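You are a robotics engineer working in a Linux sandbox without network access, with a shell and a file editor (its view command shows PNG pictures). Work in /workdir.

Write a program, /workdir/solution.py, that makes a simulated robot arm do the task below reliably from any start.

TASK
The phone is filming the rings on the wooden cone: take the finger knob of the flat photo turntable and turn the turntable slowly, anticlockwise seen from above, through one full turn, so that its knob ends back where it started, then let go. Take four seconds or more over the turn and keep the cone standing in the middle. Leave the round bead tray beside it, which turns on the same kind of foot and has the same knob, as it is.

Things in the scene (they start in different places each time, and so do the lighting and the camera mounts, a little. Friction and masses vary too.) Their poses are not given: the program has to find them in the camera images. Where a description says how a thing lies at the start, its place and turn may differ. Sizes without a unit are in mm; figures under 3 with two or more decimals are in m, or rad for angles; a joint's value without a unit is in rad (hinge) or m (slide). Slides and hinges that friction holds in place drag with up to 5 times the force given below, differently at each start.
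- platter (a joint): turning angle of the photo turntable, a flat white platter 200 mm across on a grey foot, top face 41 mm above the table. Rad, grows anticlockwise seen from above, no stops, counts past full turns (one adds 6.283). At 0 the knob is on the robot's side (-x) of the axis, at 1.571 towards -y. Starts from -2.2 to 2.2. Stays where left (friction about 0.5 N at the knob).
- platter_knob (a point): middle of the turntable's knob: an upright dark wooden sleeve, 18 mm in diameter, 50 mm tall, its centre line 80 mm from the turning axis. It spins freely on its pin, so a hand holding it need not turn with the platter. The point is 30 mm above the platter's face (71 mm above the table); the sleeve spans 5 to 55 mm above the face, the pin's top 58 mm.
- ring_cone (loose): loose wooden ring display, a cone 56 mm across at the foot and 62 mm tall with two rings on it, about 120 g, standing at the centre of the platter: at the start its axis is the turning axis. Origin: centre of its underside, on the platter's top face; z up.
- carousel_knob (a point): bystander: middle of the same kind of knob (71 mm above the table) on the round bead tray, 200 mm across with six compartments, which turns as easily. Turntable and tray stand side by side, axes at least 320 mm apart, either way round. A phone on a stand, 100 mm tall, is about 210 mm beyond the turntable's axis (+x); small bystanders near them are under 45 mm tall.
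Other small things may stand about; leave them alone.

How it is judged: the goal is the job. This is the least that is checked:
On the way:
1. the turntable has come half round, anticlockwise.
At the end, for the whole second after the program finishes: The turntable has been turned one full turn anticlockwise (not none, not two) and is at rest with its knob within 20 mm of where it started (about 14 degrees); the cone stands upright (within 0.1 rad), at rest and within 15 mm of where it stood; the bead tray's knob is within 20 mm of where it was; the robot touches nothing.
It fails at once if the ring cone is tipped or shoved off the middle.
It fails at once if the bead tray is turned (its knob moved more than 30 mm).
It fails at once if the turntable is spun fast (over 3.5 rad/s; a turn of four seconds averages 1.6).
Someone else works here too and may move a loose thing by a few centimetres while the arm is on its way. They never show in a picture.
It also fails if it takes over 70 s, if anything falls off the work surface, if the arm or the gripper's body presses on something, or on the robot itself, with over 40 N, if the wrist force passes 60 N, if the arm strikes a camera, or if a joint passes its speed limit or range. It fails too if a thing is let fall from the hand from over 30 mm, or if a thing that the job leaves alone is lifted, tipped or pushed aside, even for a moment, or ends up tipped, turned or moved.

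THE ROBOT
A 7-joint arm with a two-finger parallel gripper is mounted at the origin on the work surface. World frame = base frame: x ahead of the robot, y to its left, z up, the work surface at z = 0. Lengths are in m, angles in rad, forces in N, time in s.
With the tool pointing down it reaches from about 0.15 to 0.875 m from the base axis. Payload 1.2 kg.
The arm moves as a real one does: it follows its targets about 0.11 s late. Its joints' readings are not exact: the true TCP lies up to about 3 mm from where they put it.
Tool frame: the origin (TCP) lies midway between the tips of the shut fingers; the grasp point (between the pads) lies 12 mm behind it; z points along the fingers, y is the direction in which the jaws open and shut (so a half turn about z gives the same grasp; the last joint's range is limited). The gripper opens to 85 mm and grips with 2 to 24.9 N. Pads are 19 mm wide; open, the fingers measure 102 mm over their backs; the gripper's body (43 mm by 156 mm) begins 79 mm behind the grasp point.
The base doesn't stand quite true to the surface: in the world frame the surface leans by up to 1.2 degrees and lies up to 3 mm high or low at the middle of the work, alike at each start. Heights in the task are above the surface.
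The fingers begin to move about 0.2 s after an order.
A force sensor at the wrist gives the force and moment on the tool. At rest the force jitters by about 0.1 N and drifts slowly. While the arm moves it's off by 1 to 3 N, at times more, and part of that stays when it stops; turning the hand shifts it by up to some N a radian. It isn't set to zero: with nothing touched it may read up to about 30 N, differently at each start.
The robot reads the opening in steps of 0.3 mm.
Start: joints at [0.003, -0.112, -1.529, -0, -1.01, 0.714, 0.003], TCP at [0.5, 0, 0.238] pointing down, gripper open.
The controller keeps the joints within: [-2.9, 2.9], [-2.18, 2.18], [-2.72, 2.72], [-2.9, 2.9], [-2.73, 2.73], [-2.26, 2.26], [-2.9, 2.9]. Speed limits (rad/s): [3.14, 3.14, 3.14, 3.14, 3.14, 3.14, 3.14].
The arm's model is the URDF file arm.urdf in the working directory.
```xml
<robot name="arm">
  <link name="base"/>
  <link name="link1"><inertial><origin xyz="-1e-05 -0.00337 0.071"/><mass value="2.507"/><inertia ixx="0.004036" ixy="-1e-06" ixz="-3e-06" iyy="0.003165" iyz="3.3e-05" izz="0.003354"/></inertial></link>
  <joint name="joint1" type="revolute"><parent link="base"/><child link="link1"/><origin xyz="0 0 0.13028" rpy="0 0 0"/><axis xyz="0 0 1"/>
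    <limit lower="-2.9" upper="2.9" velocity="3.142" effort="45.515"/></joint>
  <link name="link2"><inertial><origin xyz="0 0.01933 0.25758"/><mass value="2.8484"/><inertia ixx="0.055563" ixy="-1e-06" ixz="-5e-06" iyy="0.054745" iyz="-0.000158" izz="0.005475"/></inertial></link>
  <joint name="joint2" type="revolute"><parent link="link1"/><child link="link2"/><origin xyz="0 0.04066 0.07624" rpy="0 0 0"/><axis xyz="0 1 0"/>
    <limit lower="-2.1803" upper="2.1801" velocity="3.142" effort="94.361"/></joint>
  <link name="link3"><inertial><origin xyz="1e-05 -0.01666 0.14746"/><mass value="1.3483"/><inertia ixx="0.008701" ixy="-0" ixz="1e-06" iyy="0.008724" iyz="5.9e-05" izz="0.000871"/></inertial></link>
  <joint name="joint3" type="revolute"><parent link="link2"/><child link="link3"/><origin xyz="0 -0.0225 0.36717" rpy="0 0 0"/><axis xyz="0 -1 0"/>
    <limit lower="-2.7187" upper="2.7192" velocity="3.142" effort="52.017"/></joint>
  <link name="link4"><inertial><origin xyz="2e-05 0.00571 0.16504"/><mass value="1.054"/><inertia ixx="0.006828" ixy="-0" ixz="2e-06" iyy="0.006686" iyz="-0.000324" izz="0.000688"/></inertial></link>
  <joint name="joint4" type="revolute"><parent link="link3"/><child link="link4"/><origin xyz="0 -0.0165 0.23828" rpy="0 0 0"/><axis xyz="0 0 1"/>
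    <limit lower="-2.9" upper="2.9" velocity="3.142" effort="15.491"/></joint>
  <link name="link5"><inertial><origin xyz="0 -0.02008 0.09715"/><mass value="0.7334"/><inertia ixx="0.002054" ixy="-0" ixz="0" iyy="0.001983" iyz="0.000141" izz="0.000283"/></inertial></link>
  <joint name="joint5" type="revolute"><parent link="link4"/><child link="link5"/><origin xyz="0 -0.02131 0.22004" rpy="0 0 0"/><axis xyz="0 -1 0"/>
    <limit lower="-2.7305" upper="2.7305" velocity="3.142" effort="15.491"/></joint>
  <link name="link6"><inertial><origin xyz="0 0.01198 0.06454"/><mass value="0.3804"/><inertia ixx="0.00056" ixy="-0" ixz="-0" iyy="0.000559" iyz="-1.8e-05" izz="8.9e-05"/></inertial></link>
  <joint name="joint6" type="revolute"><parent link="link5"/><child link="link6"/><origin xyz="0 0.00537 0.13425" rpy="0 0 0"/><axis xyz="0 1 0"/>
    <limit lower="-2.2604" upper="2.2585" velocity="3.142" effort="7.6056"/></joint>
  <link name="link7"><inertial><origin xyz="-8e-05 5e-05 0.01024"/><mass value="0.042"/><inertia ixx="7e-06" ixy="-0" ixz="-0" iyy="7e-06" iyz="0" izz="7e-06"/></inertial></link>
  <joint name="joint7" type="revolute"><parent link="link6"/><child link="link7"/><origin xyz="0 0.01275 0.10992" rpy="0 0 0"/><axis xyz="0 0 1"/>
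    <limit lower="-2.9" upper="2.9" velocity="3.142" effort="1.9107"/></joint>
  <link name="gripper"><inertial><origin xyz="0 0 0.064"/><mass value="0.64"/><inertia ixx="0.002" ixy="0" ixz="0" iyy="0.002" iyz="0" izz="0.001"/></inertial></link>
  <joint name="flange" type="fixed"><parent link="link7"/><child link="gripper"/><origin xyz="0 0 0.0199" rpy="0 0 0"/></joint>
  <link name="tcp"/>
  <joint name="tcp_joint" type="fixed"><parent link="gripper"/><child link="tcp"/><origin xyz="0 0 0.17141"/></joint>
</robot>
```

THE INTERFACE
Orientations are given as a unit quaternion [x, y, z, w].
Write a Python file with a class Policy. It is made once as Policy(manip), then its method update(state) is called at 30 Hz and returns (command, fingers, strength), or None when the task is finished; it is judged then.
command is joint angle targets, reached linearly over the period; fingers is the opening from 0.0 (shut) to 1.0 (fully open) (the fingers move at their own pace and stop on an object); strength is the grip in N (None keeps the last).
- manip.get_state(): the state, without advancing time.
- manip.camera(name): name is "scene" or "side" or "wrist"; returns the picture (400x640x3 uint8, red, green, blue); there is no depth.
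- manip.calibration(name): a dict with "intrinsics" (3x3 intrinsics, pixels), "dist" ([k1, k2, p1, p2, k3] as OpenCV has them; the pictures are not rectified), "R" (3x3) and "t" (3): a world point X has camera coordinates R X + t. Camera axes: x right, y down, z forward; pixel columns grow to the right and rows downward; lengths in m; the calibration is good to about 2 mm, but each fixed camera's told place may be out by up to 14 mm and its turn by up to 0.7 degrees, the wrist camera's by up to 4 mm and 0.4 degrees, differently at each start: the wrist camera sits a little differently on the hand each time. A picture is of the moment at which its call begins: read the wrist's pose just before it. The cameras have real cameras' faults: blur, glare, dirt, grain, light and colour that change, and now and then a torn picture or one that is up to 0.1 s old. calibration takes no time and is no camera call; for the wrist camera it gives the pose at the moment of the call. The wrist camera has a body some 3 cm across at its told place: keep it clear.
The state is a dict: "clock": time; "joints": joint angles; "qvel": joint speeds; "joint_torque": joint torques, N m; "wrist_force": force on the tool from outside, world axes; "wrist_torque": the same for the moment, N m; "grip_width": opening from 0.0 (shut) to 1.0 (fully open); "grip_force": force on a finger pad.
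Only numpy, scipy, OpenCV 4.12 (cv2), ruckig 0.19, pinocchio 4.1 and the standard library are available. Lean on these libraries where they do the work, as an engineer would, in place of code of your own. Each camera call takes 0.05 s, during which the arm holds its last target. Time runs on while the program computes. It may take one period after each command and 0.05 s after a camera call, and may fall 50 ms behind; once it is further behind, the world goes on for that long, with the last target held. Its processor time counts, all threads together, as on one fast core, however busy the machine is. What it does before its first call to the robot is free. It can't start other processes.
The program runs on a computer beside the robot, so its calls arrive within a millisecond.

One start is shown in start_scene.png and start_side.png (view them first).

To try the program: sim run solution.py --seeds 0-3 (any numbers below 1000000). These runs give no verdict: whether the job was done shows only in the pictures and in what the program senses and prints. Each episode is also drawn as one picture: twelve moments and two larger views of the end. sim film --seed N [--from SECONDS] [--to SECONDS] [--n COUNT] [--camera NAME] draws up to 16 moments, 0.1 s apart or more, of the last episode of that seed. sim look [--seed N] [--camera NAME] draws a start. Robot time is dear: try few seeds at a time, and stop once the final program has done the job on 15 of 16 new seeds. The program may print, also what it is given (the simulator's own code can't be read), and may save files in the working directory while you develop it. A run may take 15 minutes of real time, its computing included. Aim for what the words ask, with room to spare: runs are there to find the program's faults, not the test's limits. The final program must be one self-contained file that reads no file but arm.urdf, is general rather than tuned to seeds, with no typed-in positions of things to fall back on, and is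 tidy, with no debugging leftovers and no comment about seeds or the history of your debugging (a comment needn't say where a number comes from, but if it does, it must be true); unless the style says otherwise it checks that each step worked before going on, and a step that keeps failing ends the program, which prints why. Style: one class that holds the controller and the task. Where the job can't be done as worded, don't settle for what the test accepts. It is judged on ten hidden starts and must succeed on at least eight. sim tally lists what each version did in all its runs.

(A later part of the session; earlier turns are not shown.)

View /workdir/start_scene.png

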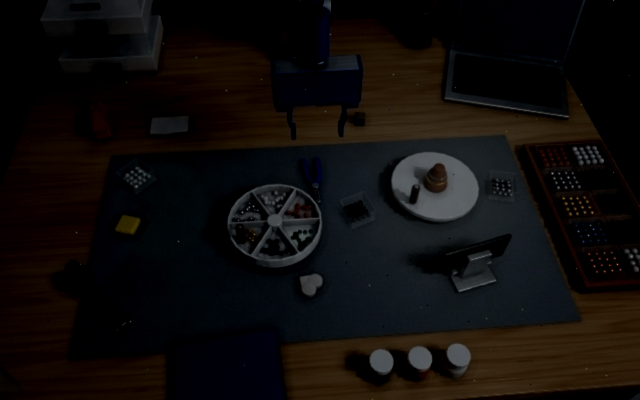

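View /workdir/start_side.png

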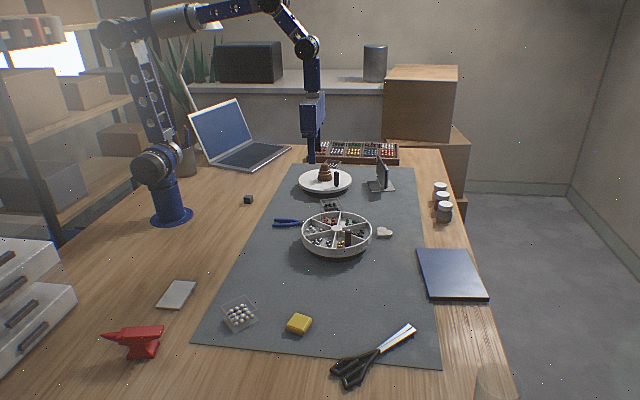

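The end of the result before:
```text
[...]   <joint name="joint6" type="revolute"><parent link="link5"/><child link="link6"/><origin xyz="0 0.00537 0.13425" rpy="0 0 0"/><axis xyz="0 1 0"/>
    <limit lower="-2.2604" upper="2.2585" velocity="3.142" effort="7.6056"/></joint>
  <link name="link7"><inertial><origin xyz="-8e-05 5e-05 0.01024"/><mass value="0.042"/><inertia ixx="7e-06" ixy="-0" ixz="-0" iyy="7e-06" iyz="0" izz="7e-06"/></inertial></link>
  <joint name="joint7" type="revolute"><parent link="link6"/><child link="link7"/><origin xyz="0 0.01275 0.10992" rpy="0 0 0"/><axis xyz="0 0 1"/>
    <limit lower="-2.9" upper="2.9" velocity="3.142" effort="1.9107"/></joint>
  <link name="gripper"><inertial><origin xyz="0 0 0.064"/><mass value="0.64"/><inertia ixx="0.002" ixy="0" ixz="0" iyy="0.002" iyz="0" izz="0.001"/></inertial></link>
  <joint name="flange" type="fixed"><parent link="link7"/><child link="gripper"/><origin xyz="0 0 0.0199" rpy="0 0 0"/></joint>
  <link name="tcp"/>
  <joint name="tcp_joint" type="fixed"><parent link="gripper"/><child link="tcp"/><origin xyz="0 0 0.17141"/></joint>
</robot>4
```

```bash
cd /workdir; for c in run look film tally; do sim $c --help; done; ls pics; for s in 1 2 3 4 5 6; do sim look --seed $s; done; ls pics; which python python3; python3 -c "import cv2,pinocchio,ruckig,scipy;print('ok')"
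```

```text
usage: sim run [-h] [--seeds SEEDS] [--film] program

positional arguments:
  program

options:
  -h, --help     show this help message and exit
  --seeds SEEDS
  --film
usage: sim look [-h] [--seed SEED] [--camera CAMERA]

options:
  -h, --help       show this help message and exit
  --seed SEED
  --camera CAMERA
usage: sim film [-h] [--seed SEED] [--from START] [--to STOP] [--n N]
                [--camera CAMERA]

options:
  -h, --help       show this help message and exit
  --seed SEED
  --from START
  --to STOP
  --n N
  --camera CAMERA
usage: sim tally [-h] [program]

positional arguments:
  program

options:
  -h, --help  show this help message and exit
picture: /workdir/pics/look_1.png
picture: /workdir/pics/look_2.png
picture: /workdir/pics/look_3.png
picture: /workdir/pics/look_4.png
picture: /workdir/pics/look_5.png
picture: /workdir/pics/look_6.png
look_1.png
look_2.png
look_3.png
look_4.png
look_5.png
look_6.png
/bin/python
/bin/python3
ok
```

```bash
cd /workdir; python3 -c "
import cv2,numpy as np
ims=[cv2.imread(f'pics/look_{i}.png') for i in range(1,7)]
print(ims[0].shape)
cv2.imwrite('m.png',np.vstack([np.hstack(ims[i:i+2]) for i in (0,2,4)]))"
```

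View /workdir/m.png

```text
(400, 640, 3)
```

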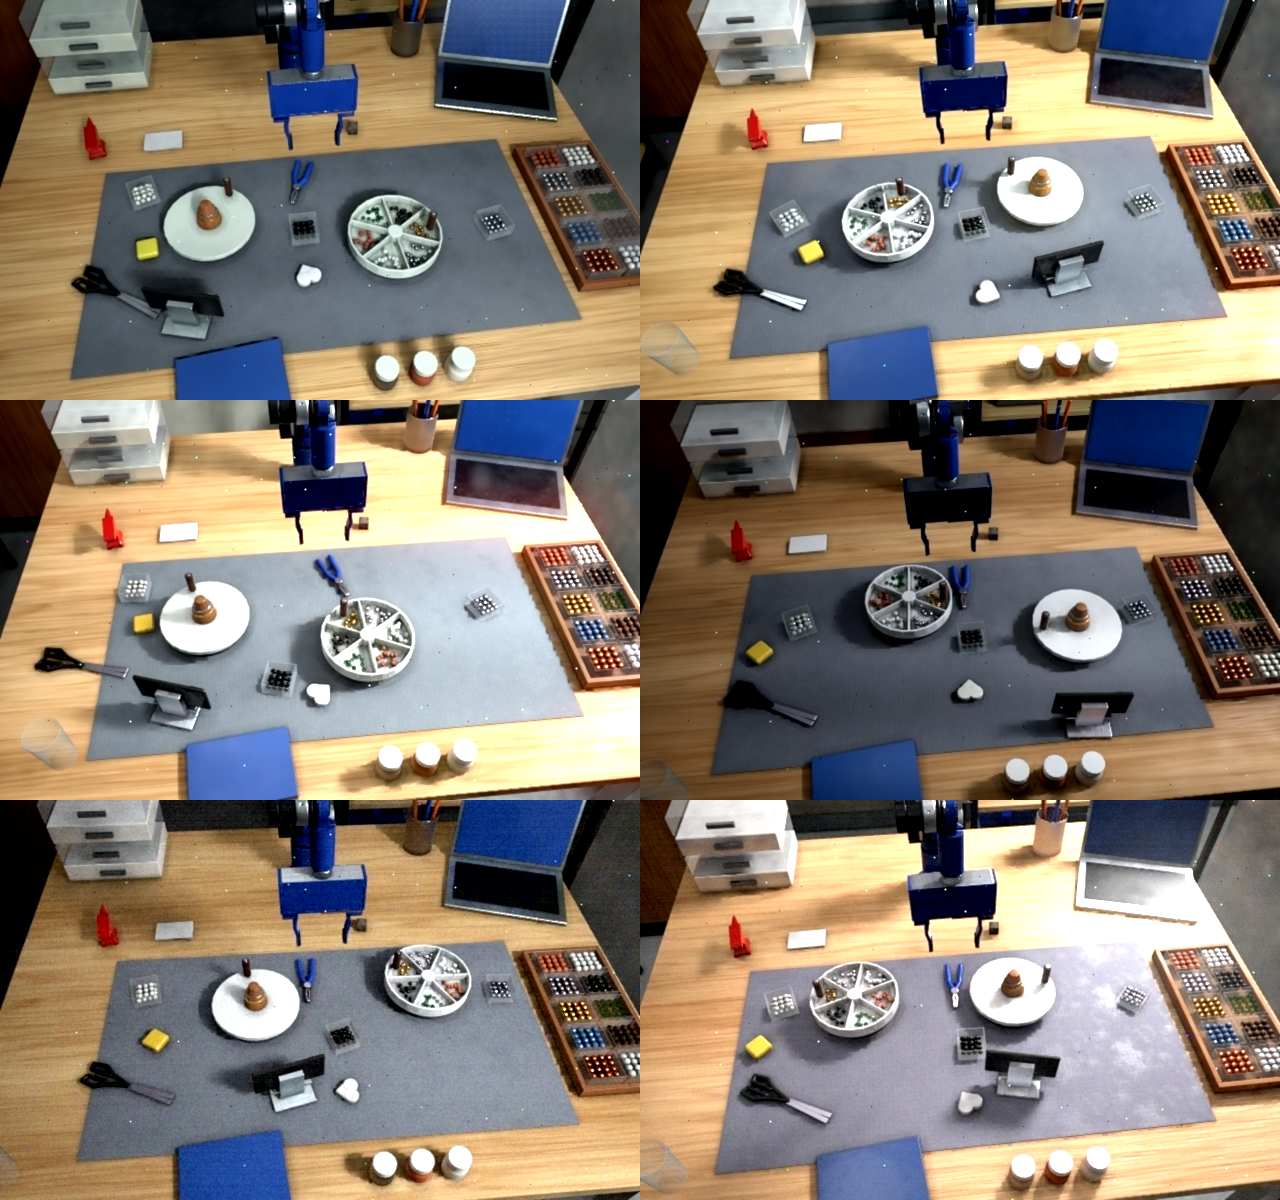

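```bash
cd /workdir; mkdir -p data; cat > probe.py <<'E'
import numpy as np, cv2, pickle
np.set_printoptions(precision=4,suppress=True)
class Policy:
    def __init__(s,m):
        s.m=m
    def update(s,st):
        print(st)
        for n in ("scene","side","wrist"):
            c=s.m.calibration(n); print(n,c, 'pos',-np.array(c['R']).T@np.array(c['t']))
            cv2.imwrite(f'data/p_{n}.png',s.m.camera(n)[:,:,::-1])
        return None
E
sim run probe.py --seeds 1; ls data pics
```

View /workdir/data/p_wrist.png

```text
seed 1: ran (1.45 s)
  peaks (forces smoothed over 0.04 s; joint_speed as a share of its limit): {'wrist_N': 0.09, 'joint_speed': 0.0}
  printed:
    {'clock': 0.0, 'joints': array([ 0.0001, -0.1078, -1.5338,  0.    , -1.0158,  0.7118,  0.0031]), 'qvel': array([-0.0018,  0.0016, -0.0016,  0.0008, -0.0022, -0.0088,  0.0013]), 'joint_torque': array([  0.2037, -12.6399,  15.2899,  -0.4435,   1.3199,   0.0133,
             0.0209]), 'wrist_force': array([  1.7915, -11.427 ,  -5.1826]), 'wrist_torque': array([-0.0755, -0.107 ,  0.1787]), 'grip_force': 0.0, 'grip_width': 1.000295438430631}
    scene {'intrinsics': array([[530.62,   0.  , 319.5 ],
           [  0.  , 530.62, 199.5 ],
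           [  0.  ,   0.  ,   1.  ]]), 'dist': array([0., 0., 0., 0., 0.]), 'R': array([[ 0.1229,  0.9924, -0.0063],
           [ 0.765 , -0.0988, -0.6364],
           [-0.6322,  0.0735, -0.7713]]), 't': array([-0.0712, -0.3485,  1.5431])} pos [ 1.2509 -0.0771  0.968 ]
    side {'intrinsics': array([[385.0167,   0.    , 322.5444],
           [  0.    , 385.1333, 201.2722],
           [  0.    ,   0.    ,   1.    ]]), 'dist': array([ 0.0059, -0.0444, -0.0001, -0.0001,  0.03  ]), 'R': array([[ 0.9892,  0.1409, -0.0398],
           [ 0.0324, -0.4759, -0.8789],
           [-0.1428,  0.8681, -0.4754]]), 't': array([-0.5168,  0.0521,  1.2623])} pos [ 0.6898 -0.9982  0.6253]
    wrist {'intrinsics': array([[356.8667,   0.    , 319.5   ],
           [  0.    , 357.3333, 199.5   ],
           [  0.    ,   0.    ,   1.    ]]), 'dist': array([-0.091,  0.055,  0.   ,  0.   ,  0.   ]), 'R': array([[-0.0042, -1.    ,  0.    ],
           [-0.9506,  0.004 ,  0.3105],
           [-0.3105,  0.0013, -0.9506]]), 't': array([-0.0001,  0.431 ,  0.5456])} pos [ 0.5791 -0.0025  0.3849]
1 run
data:
p_scene.png
p_side.png
p_wrist.png

pics:
look_1.png
look_2.png
look_3.png
look_4.png
look_5.png
look_6.png
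```

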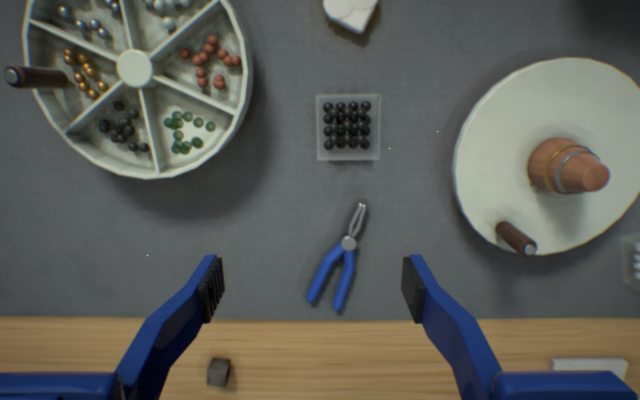

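```bash
cd /workdir; cat > solution.py <<'E'
"""Turn the photo turntable through one slow anticlockwise turn by its knob.

A fixed camera finds the platter roughly; the wrist camera measures its axis and
knob from two opposite sides; the hand grips the free-spinning sleeve and carries
it round the circle, yielding to the wrist force; a last look checks the result.
"""
import cv2
import numpy as np
import pinocchio as pin
from ruckig import InputParameter, Ruckig, Trajectory
from scipy.ndimage import gaussian_filter1d
from scipy.optimize import least_squares

DT = 1 / 30
TURN = 2 * np.pi

# The turntable; heights other than FACE_Z are above the platter's face.
FACE_Z = 0.041
PLATTER_RADIUS = 0.100
CRANK_RADIUS = 0.080
KNOB_DIAMETER = 0.018
SLEEVE_SPAN = (0.005, 0.055)

# The hand; heights are those of the TCP above the platter's face.
JAW_TRAVEL = 0.085
APPROACH_GAP = 0.046
GRIP_FORCE = 8.0
LOOK_HEIGHT = 0.23
LOOK_SETBACK = 0.02        # keeps the platter clear of the fingers in the picture
CLEAR_HEIGHT = 0.10        # above the knobs, the cone and the phone
GRIP_HEIGHT = 0.026

# The turn.
TURN_RATE = 0.6            # rad/s
TURN_ACCELERATION = 0.6    # rad/s^2
FORCE_DEADBAND = 3.0       # N, the sensor's error while the arm moves
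YIELD_RATE = 0.0005        # m/s per N beyond the deadband
YIELD_LIMIT = 0.012
FORCE_LIMIT = 25.0
CONTACT_FORCE = 9.0
ANGLE_TOLERANCE = 0.08     # rad, 6 mm at the knob

ATTEMPTS = 3
LAST_ATTEMPT_CLOCK = 48.0


class Policy:
    def __init__(self, manip):
        self.manip = manip
        self.model = pin.buildModelFromUrdf("arm.urdf")
        self.data = self.model.createData()
        self.tcp = self.model.getFrameId("tcp")
        self.state = manip.get_state()
        self.posture = np.array(self.state["joints"])
        self.command = self.posture.copy()
        self.pose = self.hand_pose(self.command)
        self.gap = JAW_TRAVEL
        self.steps = self.task()

    def update(self, state):
        self.state = state
        try:
            next(self.steps)
        except StopIteration:
            return None
        except RuntimeError as reason:
            print(f"Giving up: {reason}")
            return None
        return self.command, self.gap / JAW_TRAVEL, GRIP_FORCE

    # ------------------------------------------------------------------ task

    def task(self):
        centre, angle = yield from self.find_turntable()
        goal = angle + TURN
        for _ in range(ATTEMPTS):
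            if (yield from self.take_knob(centre, angle)):
                angle = yield from self.crank(centre, angle, goal)
            yield from self.let_go()
            centre, seen = yield from self.look_again(centre)
            angle += self.wrap(seen - angle)
            if abs(goal - angle) < ANGLE_TOLERANCE:
                print(f"Done: one full turn, knob {1000 * CRANK_RADIUS * abs(goal - angle):.1f} mm from its start.")
                return
            print(f"{goal - angle:.2f} rad of the turn are left.")
            if self.state["clock"] > LAST_ATTEMPT_CLOCK:
                raise RuntimeError("no time is left to finish the turn")
        raise RuntimeError(f"the turn is not complete after {ATTEMPTS} attempts")

    def find_turntable(self):
        """Return the centre of the platter's face and the knob's bearing from it."""
        for camera in ("scene", "side", "scene"):
            guess = self.spot_platter((yield from self.photograph(camera)))
            found = None if guess is None else (yield from self.survey(guess))
            if found is not None:
                return found
            print(f"The {camera} camera did not lead to the turntable.")
        raise RuntimeError("the turntable was not found")

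    def look_again(self, centre):
        for _ in range(ATTEMPTS):
            found = yield from self.survey(centre)
            if found is not None:
                return found
        raise RuntimeError("the turntable's knob can no longer be seen")

    def survey(self, centre):
        """Measure centre and knob with the hand turned both ways, so that the error
        of the camera's mount cancels. Return None unless the two views agree."""
        bearing = np.arctan2(centre[1], centre[0])
        sides = [bearing - np.pi / 2, bearing + np.pi / 2]
        readings = []
        for yaw in sorted(sides, key=lambda side: abs(side - self.pose[3])):
            place = centre - LOOK_SETBACK * self.outward(yaw) + [0, 0, LOOK_HEIGHT]
            yield from self.move([*place, yaw])
            yield from self.wait(0.4)
            for _ in range(ATTEMPTS):
                reading = self.read_turntable((yield from self.photograph("wrist")), centre)
                if reading is not None:
                    break
            else:
                return None
            readings.append(reading)
            centre = reading[0]
        (first, first_angle), (second, second_angle) = readings
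        spread = self.wrap(second_angle - first_angle)
        if np.linalg.norm(first - second) > 0.025 or abs(spread) > 0.12:
            return None
        return (first + second) / 2, first_angle + spread / 2

    def take_knob(self, centre, angle):
        """Grip the sleeve from above with the jaws along the rim, away from the cone."""
        bearing = np.arctan2(centre[1], centre[0])
        yaw = bearing + self.wrap(2 * (angle - bearing)) / 2
        knob = centre + CRANK_RADIUS * self.outward(angle)
        self.gap = APPROACH_GAP
        yield from self.move([*(knob + [0, 0, CLEAR_HEIGHT]), yaw])
        yield from self.tare()
        if not (yield from self.move([*(knob + [0, 0, GRIP_HEIGHT]), yaw], speed=0.06, guarded=True)):
            print("The hand met something on its way down to the knob.")
            return False
        yield from self.tare()
        yield from self.set_jaws(0.0)
        if not self.holding():
            print("The fingers did not shut on the knob.")
        return self.holding()

    def crank(self, centre, start, goal):
        """Carry the knob round the axis and return the angle reached. The circle
        shifts with any radial or vertical force, which only misalignment causes."""
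        axis = centre + [0, 0, GRIP_HEIGHT]
        shift = np.zeros(3)
        angle = start
        for (angle,) in self.profile([start], [goal], [TURN_RATE], [TURN_ACCELERATION]):
            force = self.force()
            radial = self.outward(angle)
            for direction in (radial, np.array([0.0, 0.0, 1.0])):
                load = force @ direction
                excess = load - np.clip(load, -FORCE_DEADBAND, FORCE_DEADBAND)
                shift += YIELD_RATE * DT * excess * direction
            if not self.holding():
                print("The knob slipped out of the fingers.")
                break
            if np.linalg.norm(force) > FORCE_LIMIT or np.linalg.norm(shift) > YIELD_LIMIT:
                print("The knob does not follow the circle.")
                break
            self.aim([*(axis + shift + CRANK_RADIUS * radial), self.pose[3]])
            yield
        yield from self.wait(0.4)
        return angle

    def let_go(self):
        yield from self.set_jaws(APPROACH_GAP)
        if self.opening() < KNOB_DIAMETER + 0.010:
            raise RuntimeError("the fingers do not open")
        yield from self.move(self.pose + [0, 0, CLEAR_HEIGHT - GRIP_HEIGHT, 0], speed=0.12)
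        self.gap = JAW_TRAVEL

    # ------------------------------------------------------------ controller

    def hand_pose(self, joints):
        """Position and yaw of the downward-pointing hand; yaw is the bearing of its camera."""
        pin.framesForwardKinematics(self.model, self.data, joints)
        frame = self.data.oMf[self.tcp]
        return np.array([*frame.translation, np.arctan2(-frame.rotation[1, 0], -frame.rotation[0, 0])])

    def aim(self, pose):
        """Set the joint command for a nearby hand pose, keeping close to the start posture."""
        pose = np.array(pose)
        rotation = pin.rpy.rpyToMatrix(0.0, np.pi, pose[3])
        joints = self.command.copy()
        for iteration in range(4):
            jacobian = pin.computeFrameJacobian(self.model, self.data, joints, self.tcp, pin.LOCAL_WORLD_ALIGNED)
            frame = pin.updateFramePlacement(self.model, self.data, self.tcp)
            error = np.r_[pose[:3] - frame.translation, pin.log3(rotation @ frame.rotation.T)]
            pull = (0.05 if iteration == 0 else 0.0) * (self.posture - joints)
            pull[[0, 6]] = 0.0
            joints += pull + np.linalg.lstsq(jacobian, error - jacobian @ pull, rcond=1e-4)[0]
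        in_range = np.all((joints > self.model.lowerPositionLimit) & (joints < self.model.upperPositionLimit))
        in_speed = np.all(np.abs(joints - self.command) < 0.85 * self.model.velocityLimit * DT)
        if np.linalg.norm(error) > 1e-3 or not in_range or not in_speed:
            raise RuntimeError(f"the arm cannot reach {np.round(pose, 3)}")
        self.command, self.pose = joints, pose

    @staticmethod
    def profile(start, goal, speed, acceleration):
        """Jerk-limited rest-to-rest motion, one point per period."""
        request = InputParameter(len(start))
        request.current_position, request.target_position = list(start), list(goal)
        request.max_velocity, request.max_acceleration = list(speed), list(acceleration)
        request.max_jerk = [5 * limit for limit in acceleration]
        path = Trajectory(len(start))
        Ruckig(len(start)).calculate(request, path)
        return [path.at_time(min(t, path.duration))[0] for t in np.arange(DT, path.duration + DT, DT)]

    def move(self, goal, speed=0.25, guarded=False):
        """Move the hand in a straight line; a guarded move stops at a contact and returns False."""
        start, span = self.pose, np.array(goal) - self.pose
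        rate = 1 / max(np.linalg.norm(span[:3]) / speed, abs(span[3]) / 1.8, 0.1)
        for (share,) in self.profile([0.0], [1.0], [rate], [2.5 * rate]):
            if guarded and np.linalg.norm(self.force()) > CONTACT_FORCE:
                return False
            self.aim(start + share * span)
            yield
        return True

    def wait(self, seconds):
        for _ in range(round(seconds / DT)):
            yield

    def tare(self):
        yield from self.wait(0.3)
        samples = []
        for _ in self.wait(0.15):
            samples.append(self.state["wrist_force"])
            yield
        self.force_zero = np.mean(samples, axis=0)

    def force(self):
        return self.state["wrist_force"] - self.force_zero

    def set_jaws(self, gap):
        """Order an opening and wait until the fingers have stopped."""
        self.gap = gap
        yield from self.wait(0.4)
        for _ in range(15):
            before = self.opening()
            yield from self.wait(0.13)
            if abs(self.opening() - before) < 0.0005:
                break

    def opening(self):
        return self.state["grip_width"] * JAW_TRAVEL

    def holding(self):
        return abs(self.opening() - KNOB_DIAMETER) < 0.005

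    # ---------------------------------------------------------------- vision

    def photograph(self, camera):
        """The median of three pictures, which drops grain and a torn frame, with its calibration."""
        view = dict(self.manip.calibration(camera))
        pictures = []
        for _ in range(3):
            pictures.append(self.manip.camera(camera))
            yield
        view["colour"] = np.median(pictures, axis=0).astype(np.float32)
        view["grey"] = view["colour"].mean(axis=2)
        return view

    @staticmethod
    def sample(view, points, layer="grey"):
        """Picture values at a 2-D array of world points; NaN outside the picture."""
        local = points @ view["R"].T + view["t"]
        x, y = local[..., 0] / local[..., 2], local[..., 1] / local[..., 2]
        k1, k2, p1, p2, k3 = view["dist"]
        r2 = x * x + y * y
        scale = 1 + r2 * (k1 + r2 * (k2 + r2 * k3))
        matrix = view["intrinsics"]
        u = matrix[0, 0] * (x * scale + 2 * p1 * x * y + p2 * (r2 + 2 * x * x)) + matrix[0, 2]
        v = matrix[1, 1] * (y * scale + 2 * p2 * x * y + p1 * (r2 + 2 * y * y)) + matrix[1, 2]
        return cv2.remap(view[layer], u.astype(np.float32), v.astype(np.float32), cv2.INTER_LINEAR,
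                         borderMode=cv2.BORDER_CONSTANT, borderValue=(np.nan,) * 3)

    def spot_platter(self, view, around=(0.52, 0.0), reach=(0.38, 0.60)):
        """Centre of the best plain, bright disc of the platter's size in a plan view of
        the given area (by default all that the arm reaches ahead), or None."""
        cell = 0.003
        xs, ys = (np.arange(mid - half, mid + half, cell) for mid, half in zip(around, reach))
        grid = np.stack([*np.meshgrid(xs, ys, indexing="ij"), np.full((len(xs), len(ys)), FACE_Z)], axis=-1)
        plan = cv2.GaussianBlur(np.log(self.sample(view, grid) + 5), (0, 0), 1.0)
        slope = np.nan_to_num(np.gradient(plan))
        steepness = np.hypot(*slope)
        slope /= steepness + 0.02

        size = round(PLATTER_RADIUS / cell) + 4
        offset = cell * np.mgrid[-size:size + 1, -size:size + 1]
        radius = np.hypot(*offset) + 1e-9
        rim = np.exp(-0.5 * ((radius - PLATTER_RADIUS) / cell) ** 2)
        face = (radius > 0.045) & (radius < 0.088)
        roundness = sum(cv2.filter2D(slope[i], -1, -offset[i] / radius * rim / rim.sum()) for i in range(2))
        clutter = cv2.filter2D(steepness / (steepness + 0.02), -1, face / face.sum())
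        score = roundness * (1 - clutter)
        best = np.unravel_index(score.argmax(), score.shape)
        return grid[best] if score[best] > 0.15 else None

    def read_turntable(self, view, guess):
        """Centre of the platter's face and the knob's bearing from one wrist view, or None."""
        centre = self.spot_platter(view, guess[:2], (0.18, 0.18))
        for band in (0.014, 0.005):
            if centre is not None:
                centre = self.fit_rim(view, centre, band)
        angle = None if centre is None else self.find_knob(view, centre)
        return None if angle is None else (centre, angle)

    def fit_rim(self, view, centre, band):
        """Fit a level circle of the platter's size to the bright-to-dark edge near the guess."""
        spokes = self.outward(np.linspace(0, TURN, 180, endpoint=False))
        radii = PLATTER_RADIUS + np.arange(-band, band, 0.0002)
        profiles = self.sample(view, centre + spokes[:, None] * radii[:, None])
        fall = np.nan_to_num(gaussian_filter1d(profiles, 4, axis=1, order=1, mode="nearest"))
        edge = centre + spokes * radii[fall.argmin(axis=1), None]
        eye = -view["R"].T @ view["t"]

        def misfit(trial):
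            points = eye + (edge - eye) * (trial[2] - eye[2]) / (centre[2] - eye[2])
            return np.linalg.norm(points - trial, axis=1) - PLATTER_RADIUS

        fit = least_squares(misfit, centre, loss="cauchy", f_scale=0.0007, x_scale=0.01)
        on_rim = np.mean(np.abs(fit.fun) < 0.0015)
        return fit.x if on_rim > 0.55 and abs(fit.x[2] - FACE_Z) < 0.025 else None

    def find_knob(self, view, centre):
        """Bearing at which an upright sleeve on the crank circle covers the darkest streak."""
        angles = np.linspace(0, TURN, 720, endpoint=False)
        ring = centre + CRANK_RADIUS * self.outward(angles)
        face = np.nanmedian(self.sample(view, ring[None]))
        heights = np.linspace(*SLEEVE_SPAN, 12)[:, None, None] * [0, 0, 1]
        shade = np.nan_to_num(self.sample(view, ring + heights) / face, nan=1.0)
        # The lower half shows against the white face, the top perhaps against the table.
        streak = shade[:6].mean(axis=0)
        width = round(KNOB_DIAMETER / CRANK_RADIUS / angles[1])
        darkest = gaussian_filter1d(streak, width / 4, mode="wrap").argmin()
        if streak[darkest] > 0.7:
            return None
        near = darkest + np.arange(-width, width + 1)
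        cover = np.clip((1 + streak[darkest]) / 2 - streak.take(near, mode="wrap"), 0, 0.1)
        if not 0.5 * width < np.count_nonzero(cover) < 1.7 * width:
            return None
        return np.average(near, weights=cover) * angles[1]

    @staticmethod
    def outward(angle):
        return np.stack([np.cos(angle), np.sin(angle), np.zeros_like(angle)], axis=-1)

    @staticmethod
    def wrap(angle):
        return (angle + np.pi) % TURN - np.pi
E
for s in $(seq 7 24); do sim look --seed $s >/dev/null; done
cat > off.py <<'E'
import numpy as np,cv2,time
from solution import *
class M:
    def get_state(s): return {'joints':np.array([0.003, -0.112, -1.529, -0, -1.01, 0.714, 0.003])}
P=Policy(M()); print(P.pose)
def mk(f,c):
    v=dict(c); v['colour']=cv2.imread(f)[:,:,::-1].astype(np.float32); v['grey']=v['colour'].mean(2); return v
A=np.array
sc=dict(intrinsics=A([[530.62,0,319.5],[0,530.62,199.5],[0,0,1]]),dist=np.zeros(5),R=A([[0.1229,0.9924,-0.0063],[0.765,-0.0988,-0.6364],[-0.6322,0.0735,-0.7713]]),t=A([-0.0712,-0.3485,1.5431]))
sd=dict(intrinsics=A([[385,0,322.5],[0,385,201.27],[0,0,1]]),dist=A([0.0059,-0.0444,0,0,.03]),R=A([[0.9892,0.1409,-0.0398],[0.0324,-0.4759,-0.8789],[-0.1428,0.8681,-0.4754]]),t=A([-0.5168,0.0521,1.2623]))
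if __name__=='__main__':
  ims=[]
  for f in ['start_scene.png']+[f'pics/look_{i}.png' for i in range(1,25)]:
    v=mk(f,sc);t=time.time();c=P.spot_platter(v);print(f,c,round(time.time()-t,3))
    im=cv2.imread(f)
    if c is not None:
        p=sc['intrinsics']@(sc['R']@c+sc['t']);cv2.circle(im,(int(p[0]/p[2]),int(p[1]/p[2])),8,(0,255,0),3)
    ims.append(cv2.resize(im,(384,240)))
  cv2.imwrite('m.png',np.vstack([np.hstack(ims[i:i+5]) for i in range(0,25,5)]))
  print(P.spot_platter(mk('data/p_side.png',sd)),P.spot_platter(mk('start_side.png',sd)))
E
python3 off.py
```

View /workdir/m.png

```text
[ 5.00029366e-01 -2.99142854e-05  2.38962839e-01 -5.26854332e-10]
start_scene.png [0.479 0.282 0.041] 0.063
pics/look_1.png [ 0.521 -0.234  0.041] 0.054
pics/look_2.png [0.482 0.198 0.041] 0.044
pics/look_3.png [ 0.503 -0.246  0.041] 0.04
pics/look_4.png [0.59  0.255 0.041] 0.049
pics/look_5.png [ 0.479 -0.132  0.041] 0.043
pics/look_6.png [0.473 0.135 0.041] 0.042
pics/look_7.png [ 0.503 -0.081  0.041] 0.047
pics/look_8.png [0.551 0.129 0.041] 0.051
pics/look_9.png [ 0.548 -0.165  0.041] 0.053
pics/look_10.png [0.539 0.276 0.041] 0.044
pics/look_11.png [0.533 0.165 0.041] 0.043
pics/look_12.png [ 0.437 -0.06   0.041] 0.038
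pics/look_13.png [ 0.452 -0.237  0.041] 0.052
pics/look_14.png [ 0.521 -0.174  0.041] 0.05
pics/look_15.png [0.527 0.156 0.041] 0.043
pics/look_16.png [ 0.542 -0.192  0.041] 0.05
pics/look_17.png [0.494 0.189 0.041] 0.044
pics/look_18.png [ 0.578 -0.168  0.041] 0.05
pics/look_19.png [ 0.467 -0.201  0.041] 0.044
pics/look_20.png [ 0.428 -0.189  0.041] 0.05
pics/look_21.png [0.545 0.24  0.041] 0.044
pics/look_22.png [ 0.464 -0.168  0.041] 0.049
pics/look_23.png [0.599 0.156 0.041] 0.041
pics/look_24.png [ 0.467 -0.231  0.041] 0.049
[ 0.512 -0.246  0.041] [0.497 0.237 0.041]
```

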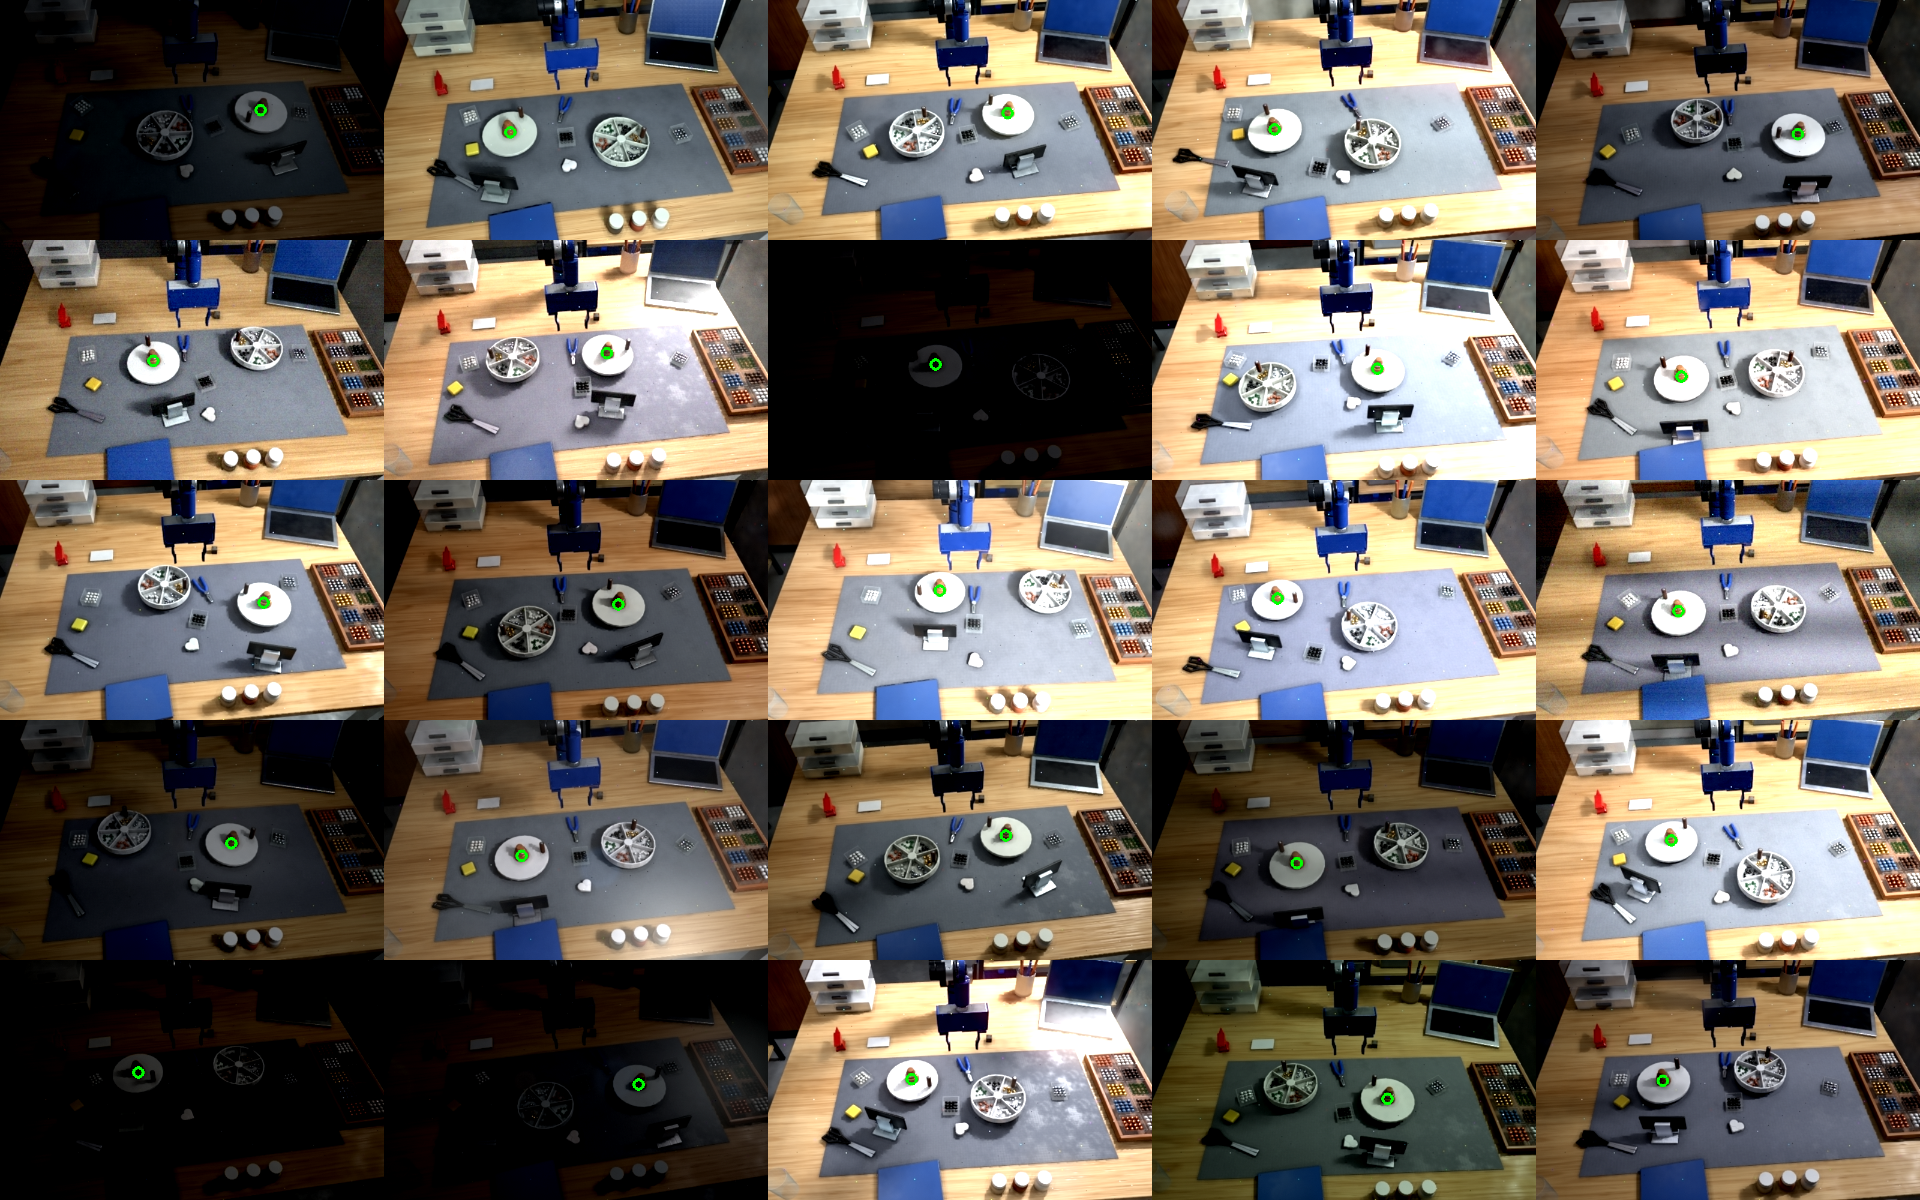

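```bash
cd /workdir; cat > devtail.py <<'E'

import pickle, os, time
np.set_printoptions(precision=4, suppress=True, linewidth=150)
_P = Policy
class Policy(_P):
    def __init__(s, m):
        s.log=[]; s.views=[]; s.force_zero=np.zeros(3); s.phase=''
        super().__init__(m)
    def update(s, st):
        r = super().update(st)
        s.log.append(dict(st, pose=s.pose.copy(), cmd=s.command.copy(), zero=s.force_zero.copy(), phase=s.phase, hand=s.hand_pose(np.array(st['joints']))))
        if r is None:
            n=f"data/run_{int(time.time()*10)}.pkl"; print(n)
            pickle.dump((s.log,s.views),open(n,'wb'))
        return r
    def photograph(s, c):
        v = yield from super().photograph(c)
        s.views.append(dict(cam=c,view={k:(x.astype(np.float16) if k in('colour','grey') else x) for k,x in v.items()}))
        return v
    def read_turntable(s, v, g):
        r = super().read_turntable(v, g)
        s.views[-1].update(guess=g,res=r); print(round(s.state['clock'],1),'read',r)
        return r
    def crank(s,*a):
        s.phase='crank'; r = yield from super().crank(*a); s.phase='after'; return r
    def take_knob(s,*a):
        s.phase='take'; return (yield from super().take_knob(*a))
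E
cat solution.py devtail.py > dev.py; sim run dev.py --seeds 1
```

```text
seed 1: ran (30.72 s)
  peaks (forces smoothed over 0.04 s; joint_speed as a share of its limit): {'wrist_N': 12.14, 'joint_speed': 0.59}
  printed:
    2.5 read (array([ 0.5027, -0.2411,  0.0442]), np.float64(2.546746261838044))
    5.5 read (array([ 0.5118, -0.2366,  0.0428]), np.float64(2.5647810020812694))
    26.4 read (array([ 0.5117, -0.2365,  0.0427]), np.float64(2.5372630853206184))
    29.4 read (array([ 0.5029, -0.2409,  0.044 ]), np.float64(2.520681626687061))
    Done: one full turn, knob 2.1 mm from its start.
    data/run_17992155660.pkl
seed 1 drawn, picture: /workdir/pics/film_2_1.png
1 run
```

View /workdir/pics/film_2_1.png

```bash
cd /workdir; cat > an.py <<'E'
import pickle,sys,glob,numpy as np,cv2
np.set_printoptions(precision=1,suppress=True,linewidth=170)
from solution import *
n=int(sys.argv[1]); tab=len(sys.argv)>2
rows=[]
for f in sorted(glob.glob('data/run_*.pkl'))[-n:]:
    log,views=pickle.load(open(f,'rb'))
    if tab:
      for l in [l for l in log if l['phase'] in('take','crank')][60::10]:
        print(f"{l['clock']:.2f}",l['phase'],l['wrist_force']-l['zero'],f"w {l['grip_width']*85:.1f} gf {l['grip_force']:.1f}",l['pose'][:3]*1000,(l['hand']-l['pose'])[:3]*1000)
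    c=[l for l in log if l['phase']=='crank']
    if c:
      F=np.array([l['wrist_force']-l['zero'] for l in c]);w=[l['grip_width']*85 for l in c]
      print(f,'maxF',np.abs(F).max(0),'mean',np.linalg.norm(F,axis=1).mean().round(1),'w',np.array([min(w),max(w)]),'shift',(c[-1]['pose']-c[0]['pose'])[:3]*1000,'T',round(c[-1]['clock']-c[0]['clock'],1))
    row=[]
    for v in views:
        if v['cam']!='wrist':continue
        V=v['view'];im=np.ascontiguousarray(V['colour'].astype(np.uint8)[:,:,::-1])
        im=cv2.resize(im,None,fx=2,fy=2)
        pr=lambda X:cv2.projectPoints(np.array(X,float),cv2.Rodrigues(V['R'])[0],V['t'],V['intrinsics'],V['dist'])[0][:,0]*2+.5
        if v.get('res'):
            c0,a=v['res']
            for p in pr(c0+.1*Policy.outward(np.linspace(0,6.28,40))):cv2.circle(im,tuple(np.round(p).astype(int)),1,(0,0,255),-1)
            for p in pr([c0+.08*Policy.outward(a)+[0,0,h] for h in (0.005,.03,.058)]):cv2.circle(im,tuple(np.round(p).astype(int)),2,(0,255,0),-1)
        row.append(im[40:560,380:900])
    row=(row+[np.zeros((520,520,3),np.uint8)]*4)[:4]
    rows.append(np.hstack(row if n<4 else row[:2]))
if n>=4:
    if len(rows)%2: rows.append(rows[0]*0)
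    rows=[np.hstack(rows[i:i+2]) for i in range(0,len(rows),2)]
cv2.imwrite('m.png',np.vstack(rows))
E
python3 an.py 1 t
```

View /workdir/m.png

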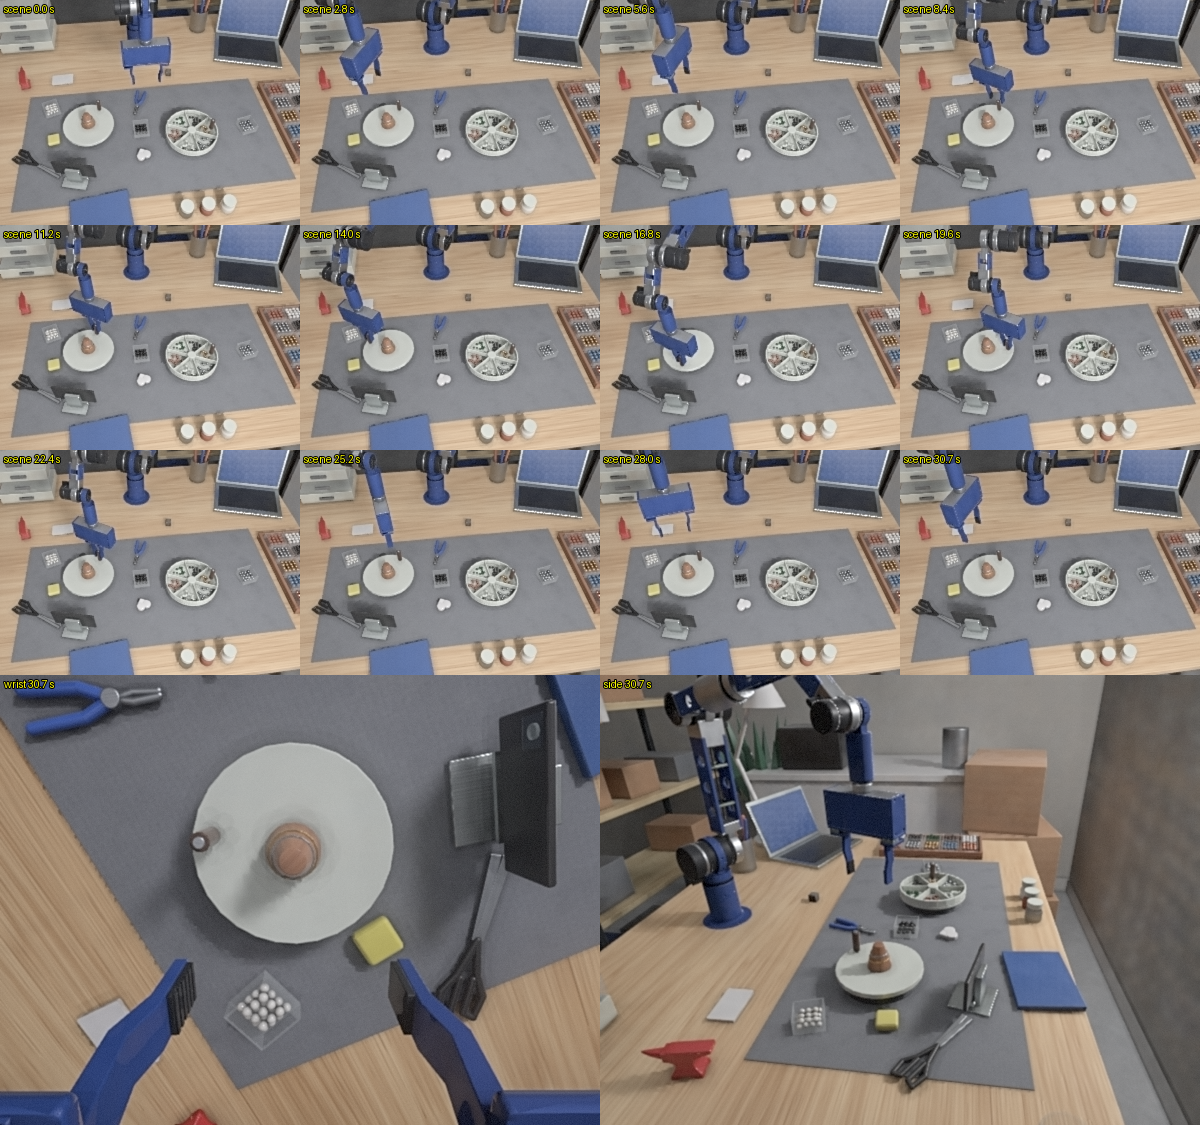

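```text
7.55 take [-0.1  0.   0.1] w 45.9 gf 0.0 [ 440.6 -194.6  142.5] [ 0.  -0.   1.1]
7.88 take [ 0.1  0.3 -0.1] w 45.9 gf 0.0 [ 440.6 -194.6  129.5] [ 0.3 -0.2  8.3]
8.22 take [ 0.1  0.8 -0.7] w 45.9 gf 0.0 [ 440.6 -194.6  109.5] [-0.  -0.   8.2]
8.55 take [-0.3  0.5 -0. ] w 45.9 gf 0.0 [ 440.6 -194.6   89.5] [ 0.  -0.   8.1]
8.88 take [-0.3 -0.2 -0.1] w 45.9 gf 0.0 [ 440.6 -194.6   72.8] [-0.1 -0.   5.5]
9.22 take [0.1 0.1 0.2] w 45.9 gf 0.0 [ 440.6 -194.6   69.5] [-0.  -0.   0.3]
9.55 take [0.1 0.2 0.1] w 45.9 gf 0.0 [ 440.6 -194.6   69.5] [ 0.1 -0.1  0.1]
9.88 take [-0. -0.  0.] w 45.9 gf 0.0 [ 440.6 -194.6   69.5] [ 0.  -0.   0.1]
10.22 take [ 0.1 -0.8 -0.1] w 17.9 gf 8.0 [ 440.6 -194.6   69.5] [1.2 0.7 0. ]
10.55 crank [0.6 0.6 0.2] w 17.9 gf 8.0 [ 440.3 -195.    69.5] [1.4 0.9 0. ]
10.88 crank [1.9 1.9 1.4] w 17.9 gf 8.0 [ 437.8 -199.1   69.5] [3.7 4.7 0. ]
11.22 crank [1.2 2.3 4. ] w 17.9 gf 8.0 [ 433.4 -208.2   69.6] [3. 5. 0.]
11.55 crank [2.6 1.6 4.4] w 17.9 gf 8.0 [ 429.  -222.5   69.8] [2.2 6.1 0.1]
11.88 crank [2.4 2.5 5.4] w 17.9 gf 8.0 [ 427.3 -238.4   70.1] [1.  6.6 0. ]
12.22 crank [3.4 3.  5.3] w 17.9 gf 8.0 [ 428.9 -254.3   70.5] [-0.5  7.1 -0.1]
12.55 crank [3.7 3.7 5.7] w 17.9 gf 8.0 [ 433.7 -269.5   70.8] [-2.6  7.9 -0.3]
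12.88 crank [2.8 4.1 5.4] w 17.9 gf 8.0 [ 441.5 -283.4   71.2] [-5.   8.3 -0.6]
13.22 crank [1.9 3.9 6.1] w 17.9 gf 8.0 [ 451.9 -295.6   71.7] [-8.5  9.1 -0.9]
13.55 crank [-0.2  3.7  6. ] w 17.9 gf 8.0 [ 464.4 -305.5   72.1] [-11.3   8.2  -1.3]
13.88 crank [-0.8  2.6  5.2] w 17.9 gf 8.0 [ 478.6 -312.8   72.5] [-13.7   6.4  -1.7]
14.22 crank [-1.7  2.1  5. ] w 17.9 gf 8.0 [ 494.  -317.2   72.9] [-15.7   3.9  -2.1]
14.55 crank [-2.4  2.6  0.8] w 17.9 gf 8.0 [ 509.9 -318.4   72.9] [-11.9  -0.   -2.3]
14.88 crank [-2.2  0.7 -3.1] w 17.9 gf 8.0 [ 525.7 -316.4   72.9] [-9.2 -2.2 -2.4]
15.22 crank [-2.7 -1.  -8.8] w 17.9 gf 8.0 [ 540.9 -311.4   72.4] [-8.  -3.7 -2. ]
15.55 crank [ -1.9  -2.4 -11.6] w 17.9 gf 8.0 [ 554.7 -303.4   71.2] [-6.1 -4.5 -1. ]
15.88 crank [ -1.5  -2.7 -11.8] w 17.9 gf 8.0 [ 566.7 -292.8   69.7] [-4.3 -4.9  0.2]
16.22 crank [ -1.7  -2.6 -10.3] w 17.9 gf 8.0 [ 576.3 -280.1   68.3] [-3.2 -5.4  1.2]
16.55 crank [-1.9 -2.1 -7.4] w 17.9 gf 8.0 [ 583.2 -265.7   67.4] [-2.2 -6.   1.8]
16.88 crank [-5.3 -1.3 -1.5] w 17.9 gf 8.0 [ 587.1 -250.2   66.9] [-1.  -6.8  1.9]
17.22 crank [-5.4 -2.  -2.2] w 17.9 gf 8.0 [ 587.4 -234.2   66.9] [ 0.6 -7.9  1.7]
17.55 crank [-4.5 -2.9 -3.3] w 17.9 gf 8.0 [ 584.6 -218.5   66.9] [ 2.6 -8.6  1.5]
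17.88 crank [-3.1 -3.6 -3.3] w 17.9 gf 8.0 [ 578.8 -203.6   66.8] [ 4.8 -8.9  1.4]
18.22 crank [-2.4 -4.7 -4.1] w 17.9 gf 8.0 [ 570.1 -190.1   66.6] [ 7.2 -8.7  1.5]
18.55 crank [-1.3 -4.2 -2.6] w 17.9 gf 8.0 [ 559.1 -178.6   66.5] [ 7.3 -5.7  1.4]
18.88 crank [-0.1 -4.7 -1. ] w 17.9 gf 8.0 [ 546.  -169.5   66.5] [ 8.  -3.9  1.4]
19.22 crank [ 1.1 -4.   0.6] w 17.9 gf 8.0 [ 531.3 -163.1   66.5] [ 8.2 -2.2  1.4]
19.55 crank [ 2.2 -4.6  1.4] w 17.9 gf 8.0 [ 515.7 -159.7   66.5] [10.4 -1.2  1.5]
19.88 crank [ 2.6 -3.5  4.6] w 17.9 gf 8.0 [ 499.8 -159.7   66.6] [8.9 0.8 1.4]
20.22 crank [ 2.6 -1.9  5.1] w 17.9 gf 8.0 [ 484.  -162.6   67. ] [8.8 2.3 1.3]
20.55 crank [ 3.5 -2.   5.1] w 17.9 gf 8.0 [ 469.2 -168.6   67.3] [8.7 3.9 1.3]
20.88 crank [ 3.6 -2.4  4.4] w 17.9 gf 8.1 [ 456.  -177.4   67.6] [8.8 5.9 1.2]
21.22 crank [ 4.  -1.1  5. ] w 17.9 gf 8.1 [ 446.5 -186.8   67.9] [6.8 6.4 1.2]
21.55 crank [5.5 0.6 4.9] w 17.9 gf 8.1 [ 441.6 -193.2   68.2] [6.8 7.8 1. ]
21.88 crank [ 4.3 -0.3  5.2] w 17.9 gf 8.0 [ 440.1 -195.6   68.6] [4.2 5.3 0.7]
22.22 crank [ 4.3 -0.2  4.9] w 17.9 gf 8.0 [ 440.1 -195.6   68.7] [3.8 4.8 0.6]
data/run_17992155660.pkl maxF [ 6.2  5.3 12.7] mean 6.3 w [17.9 17.9] shift [-0.5 -1.  -0.8] T 12.1
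```

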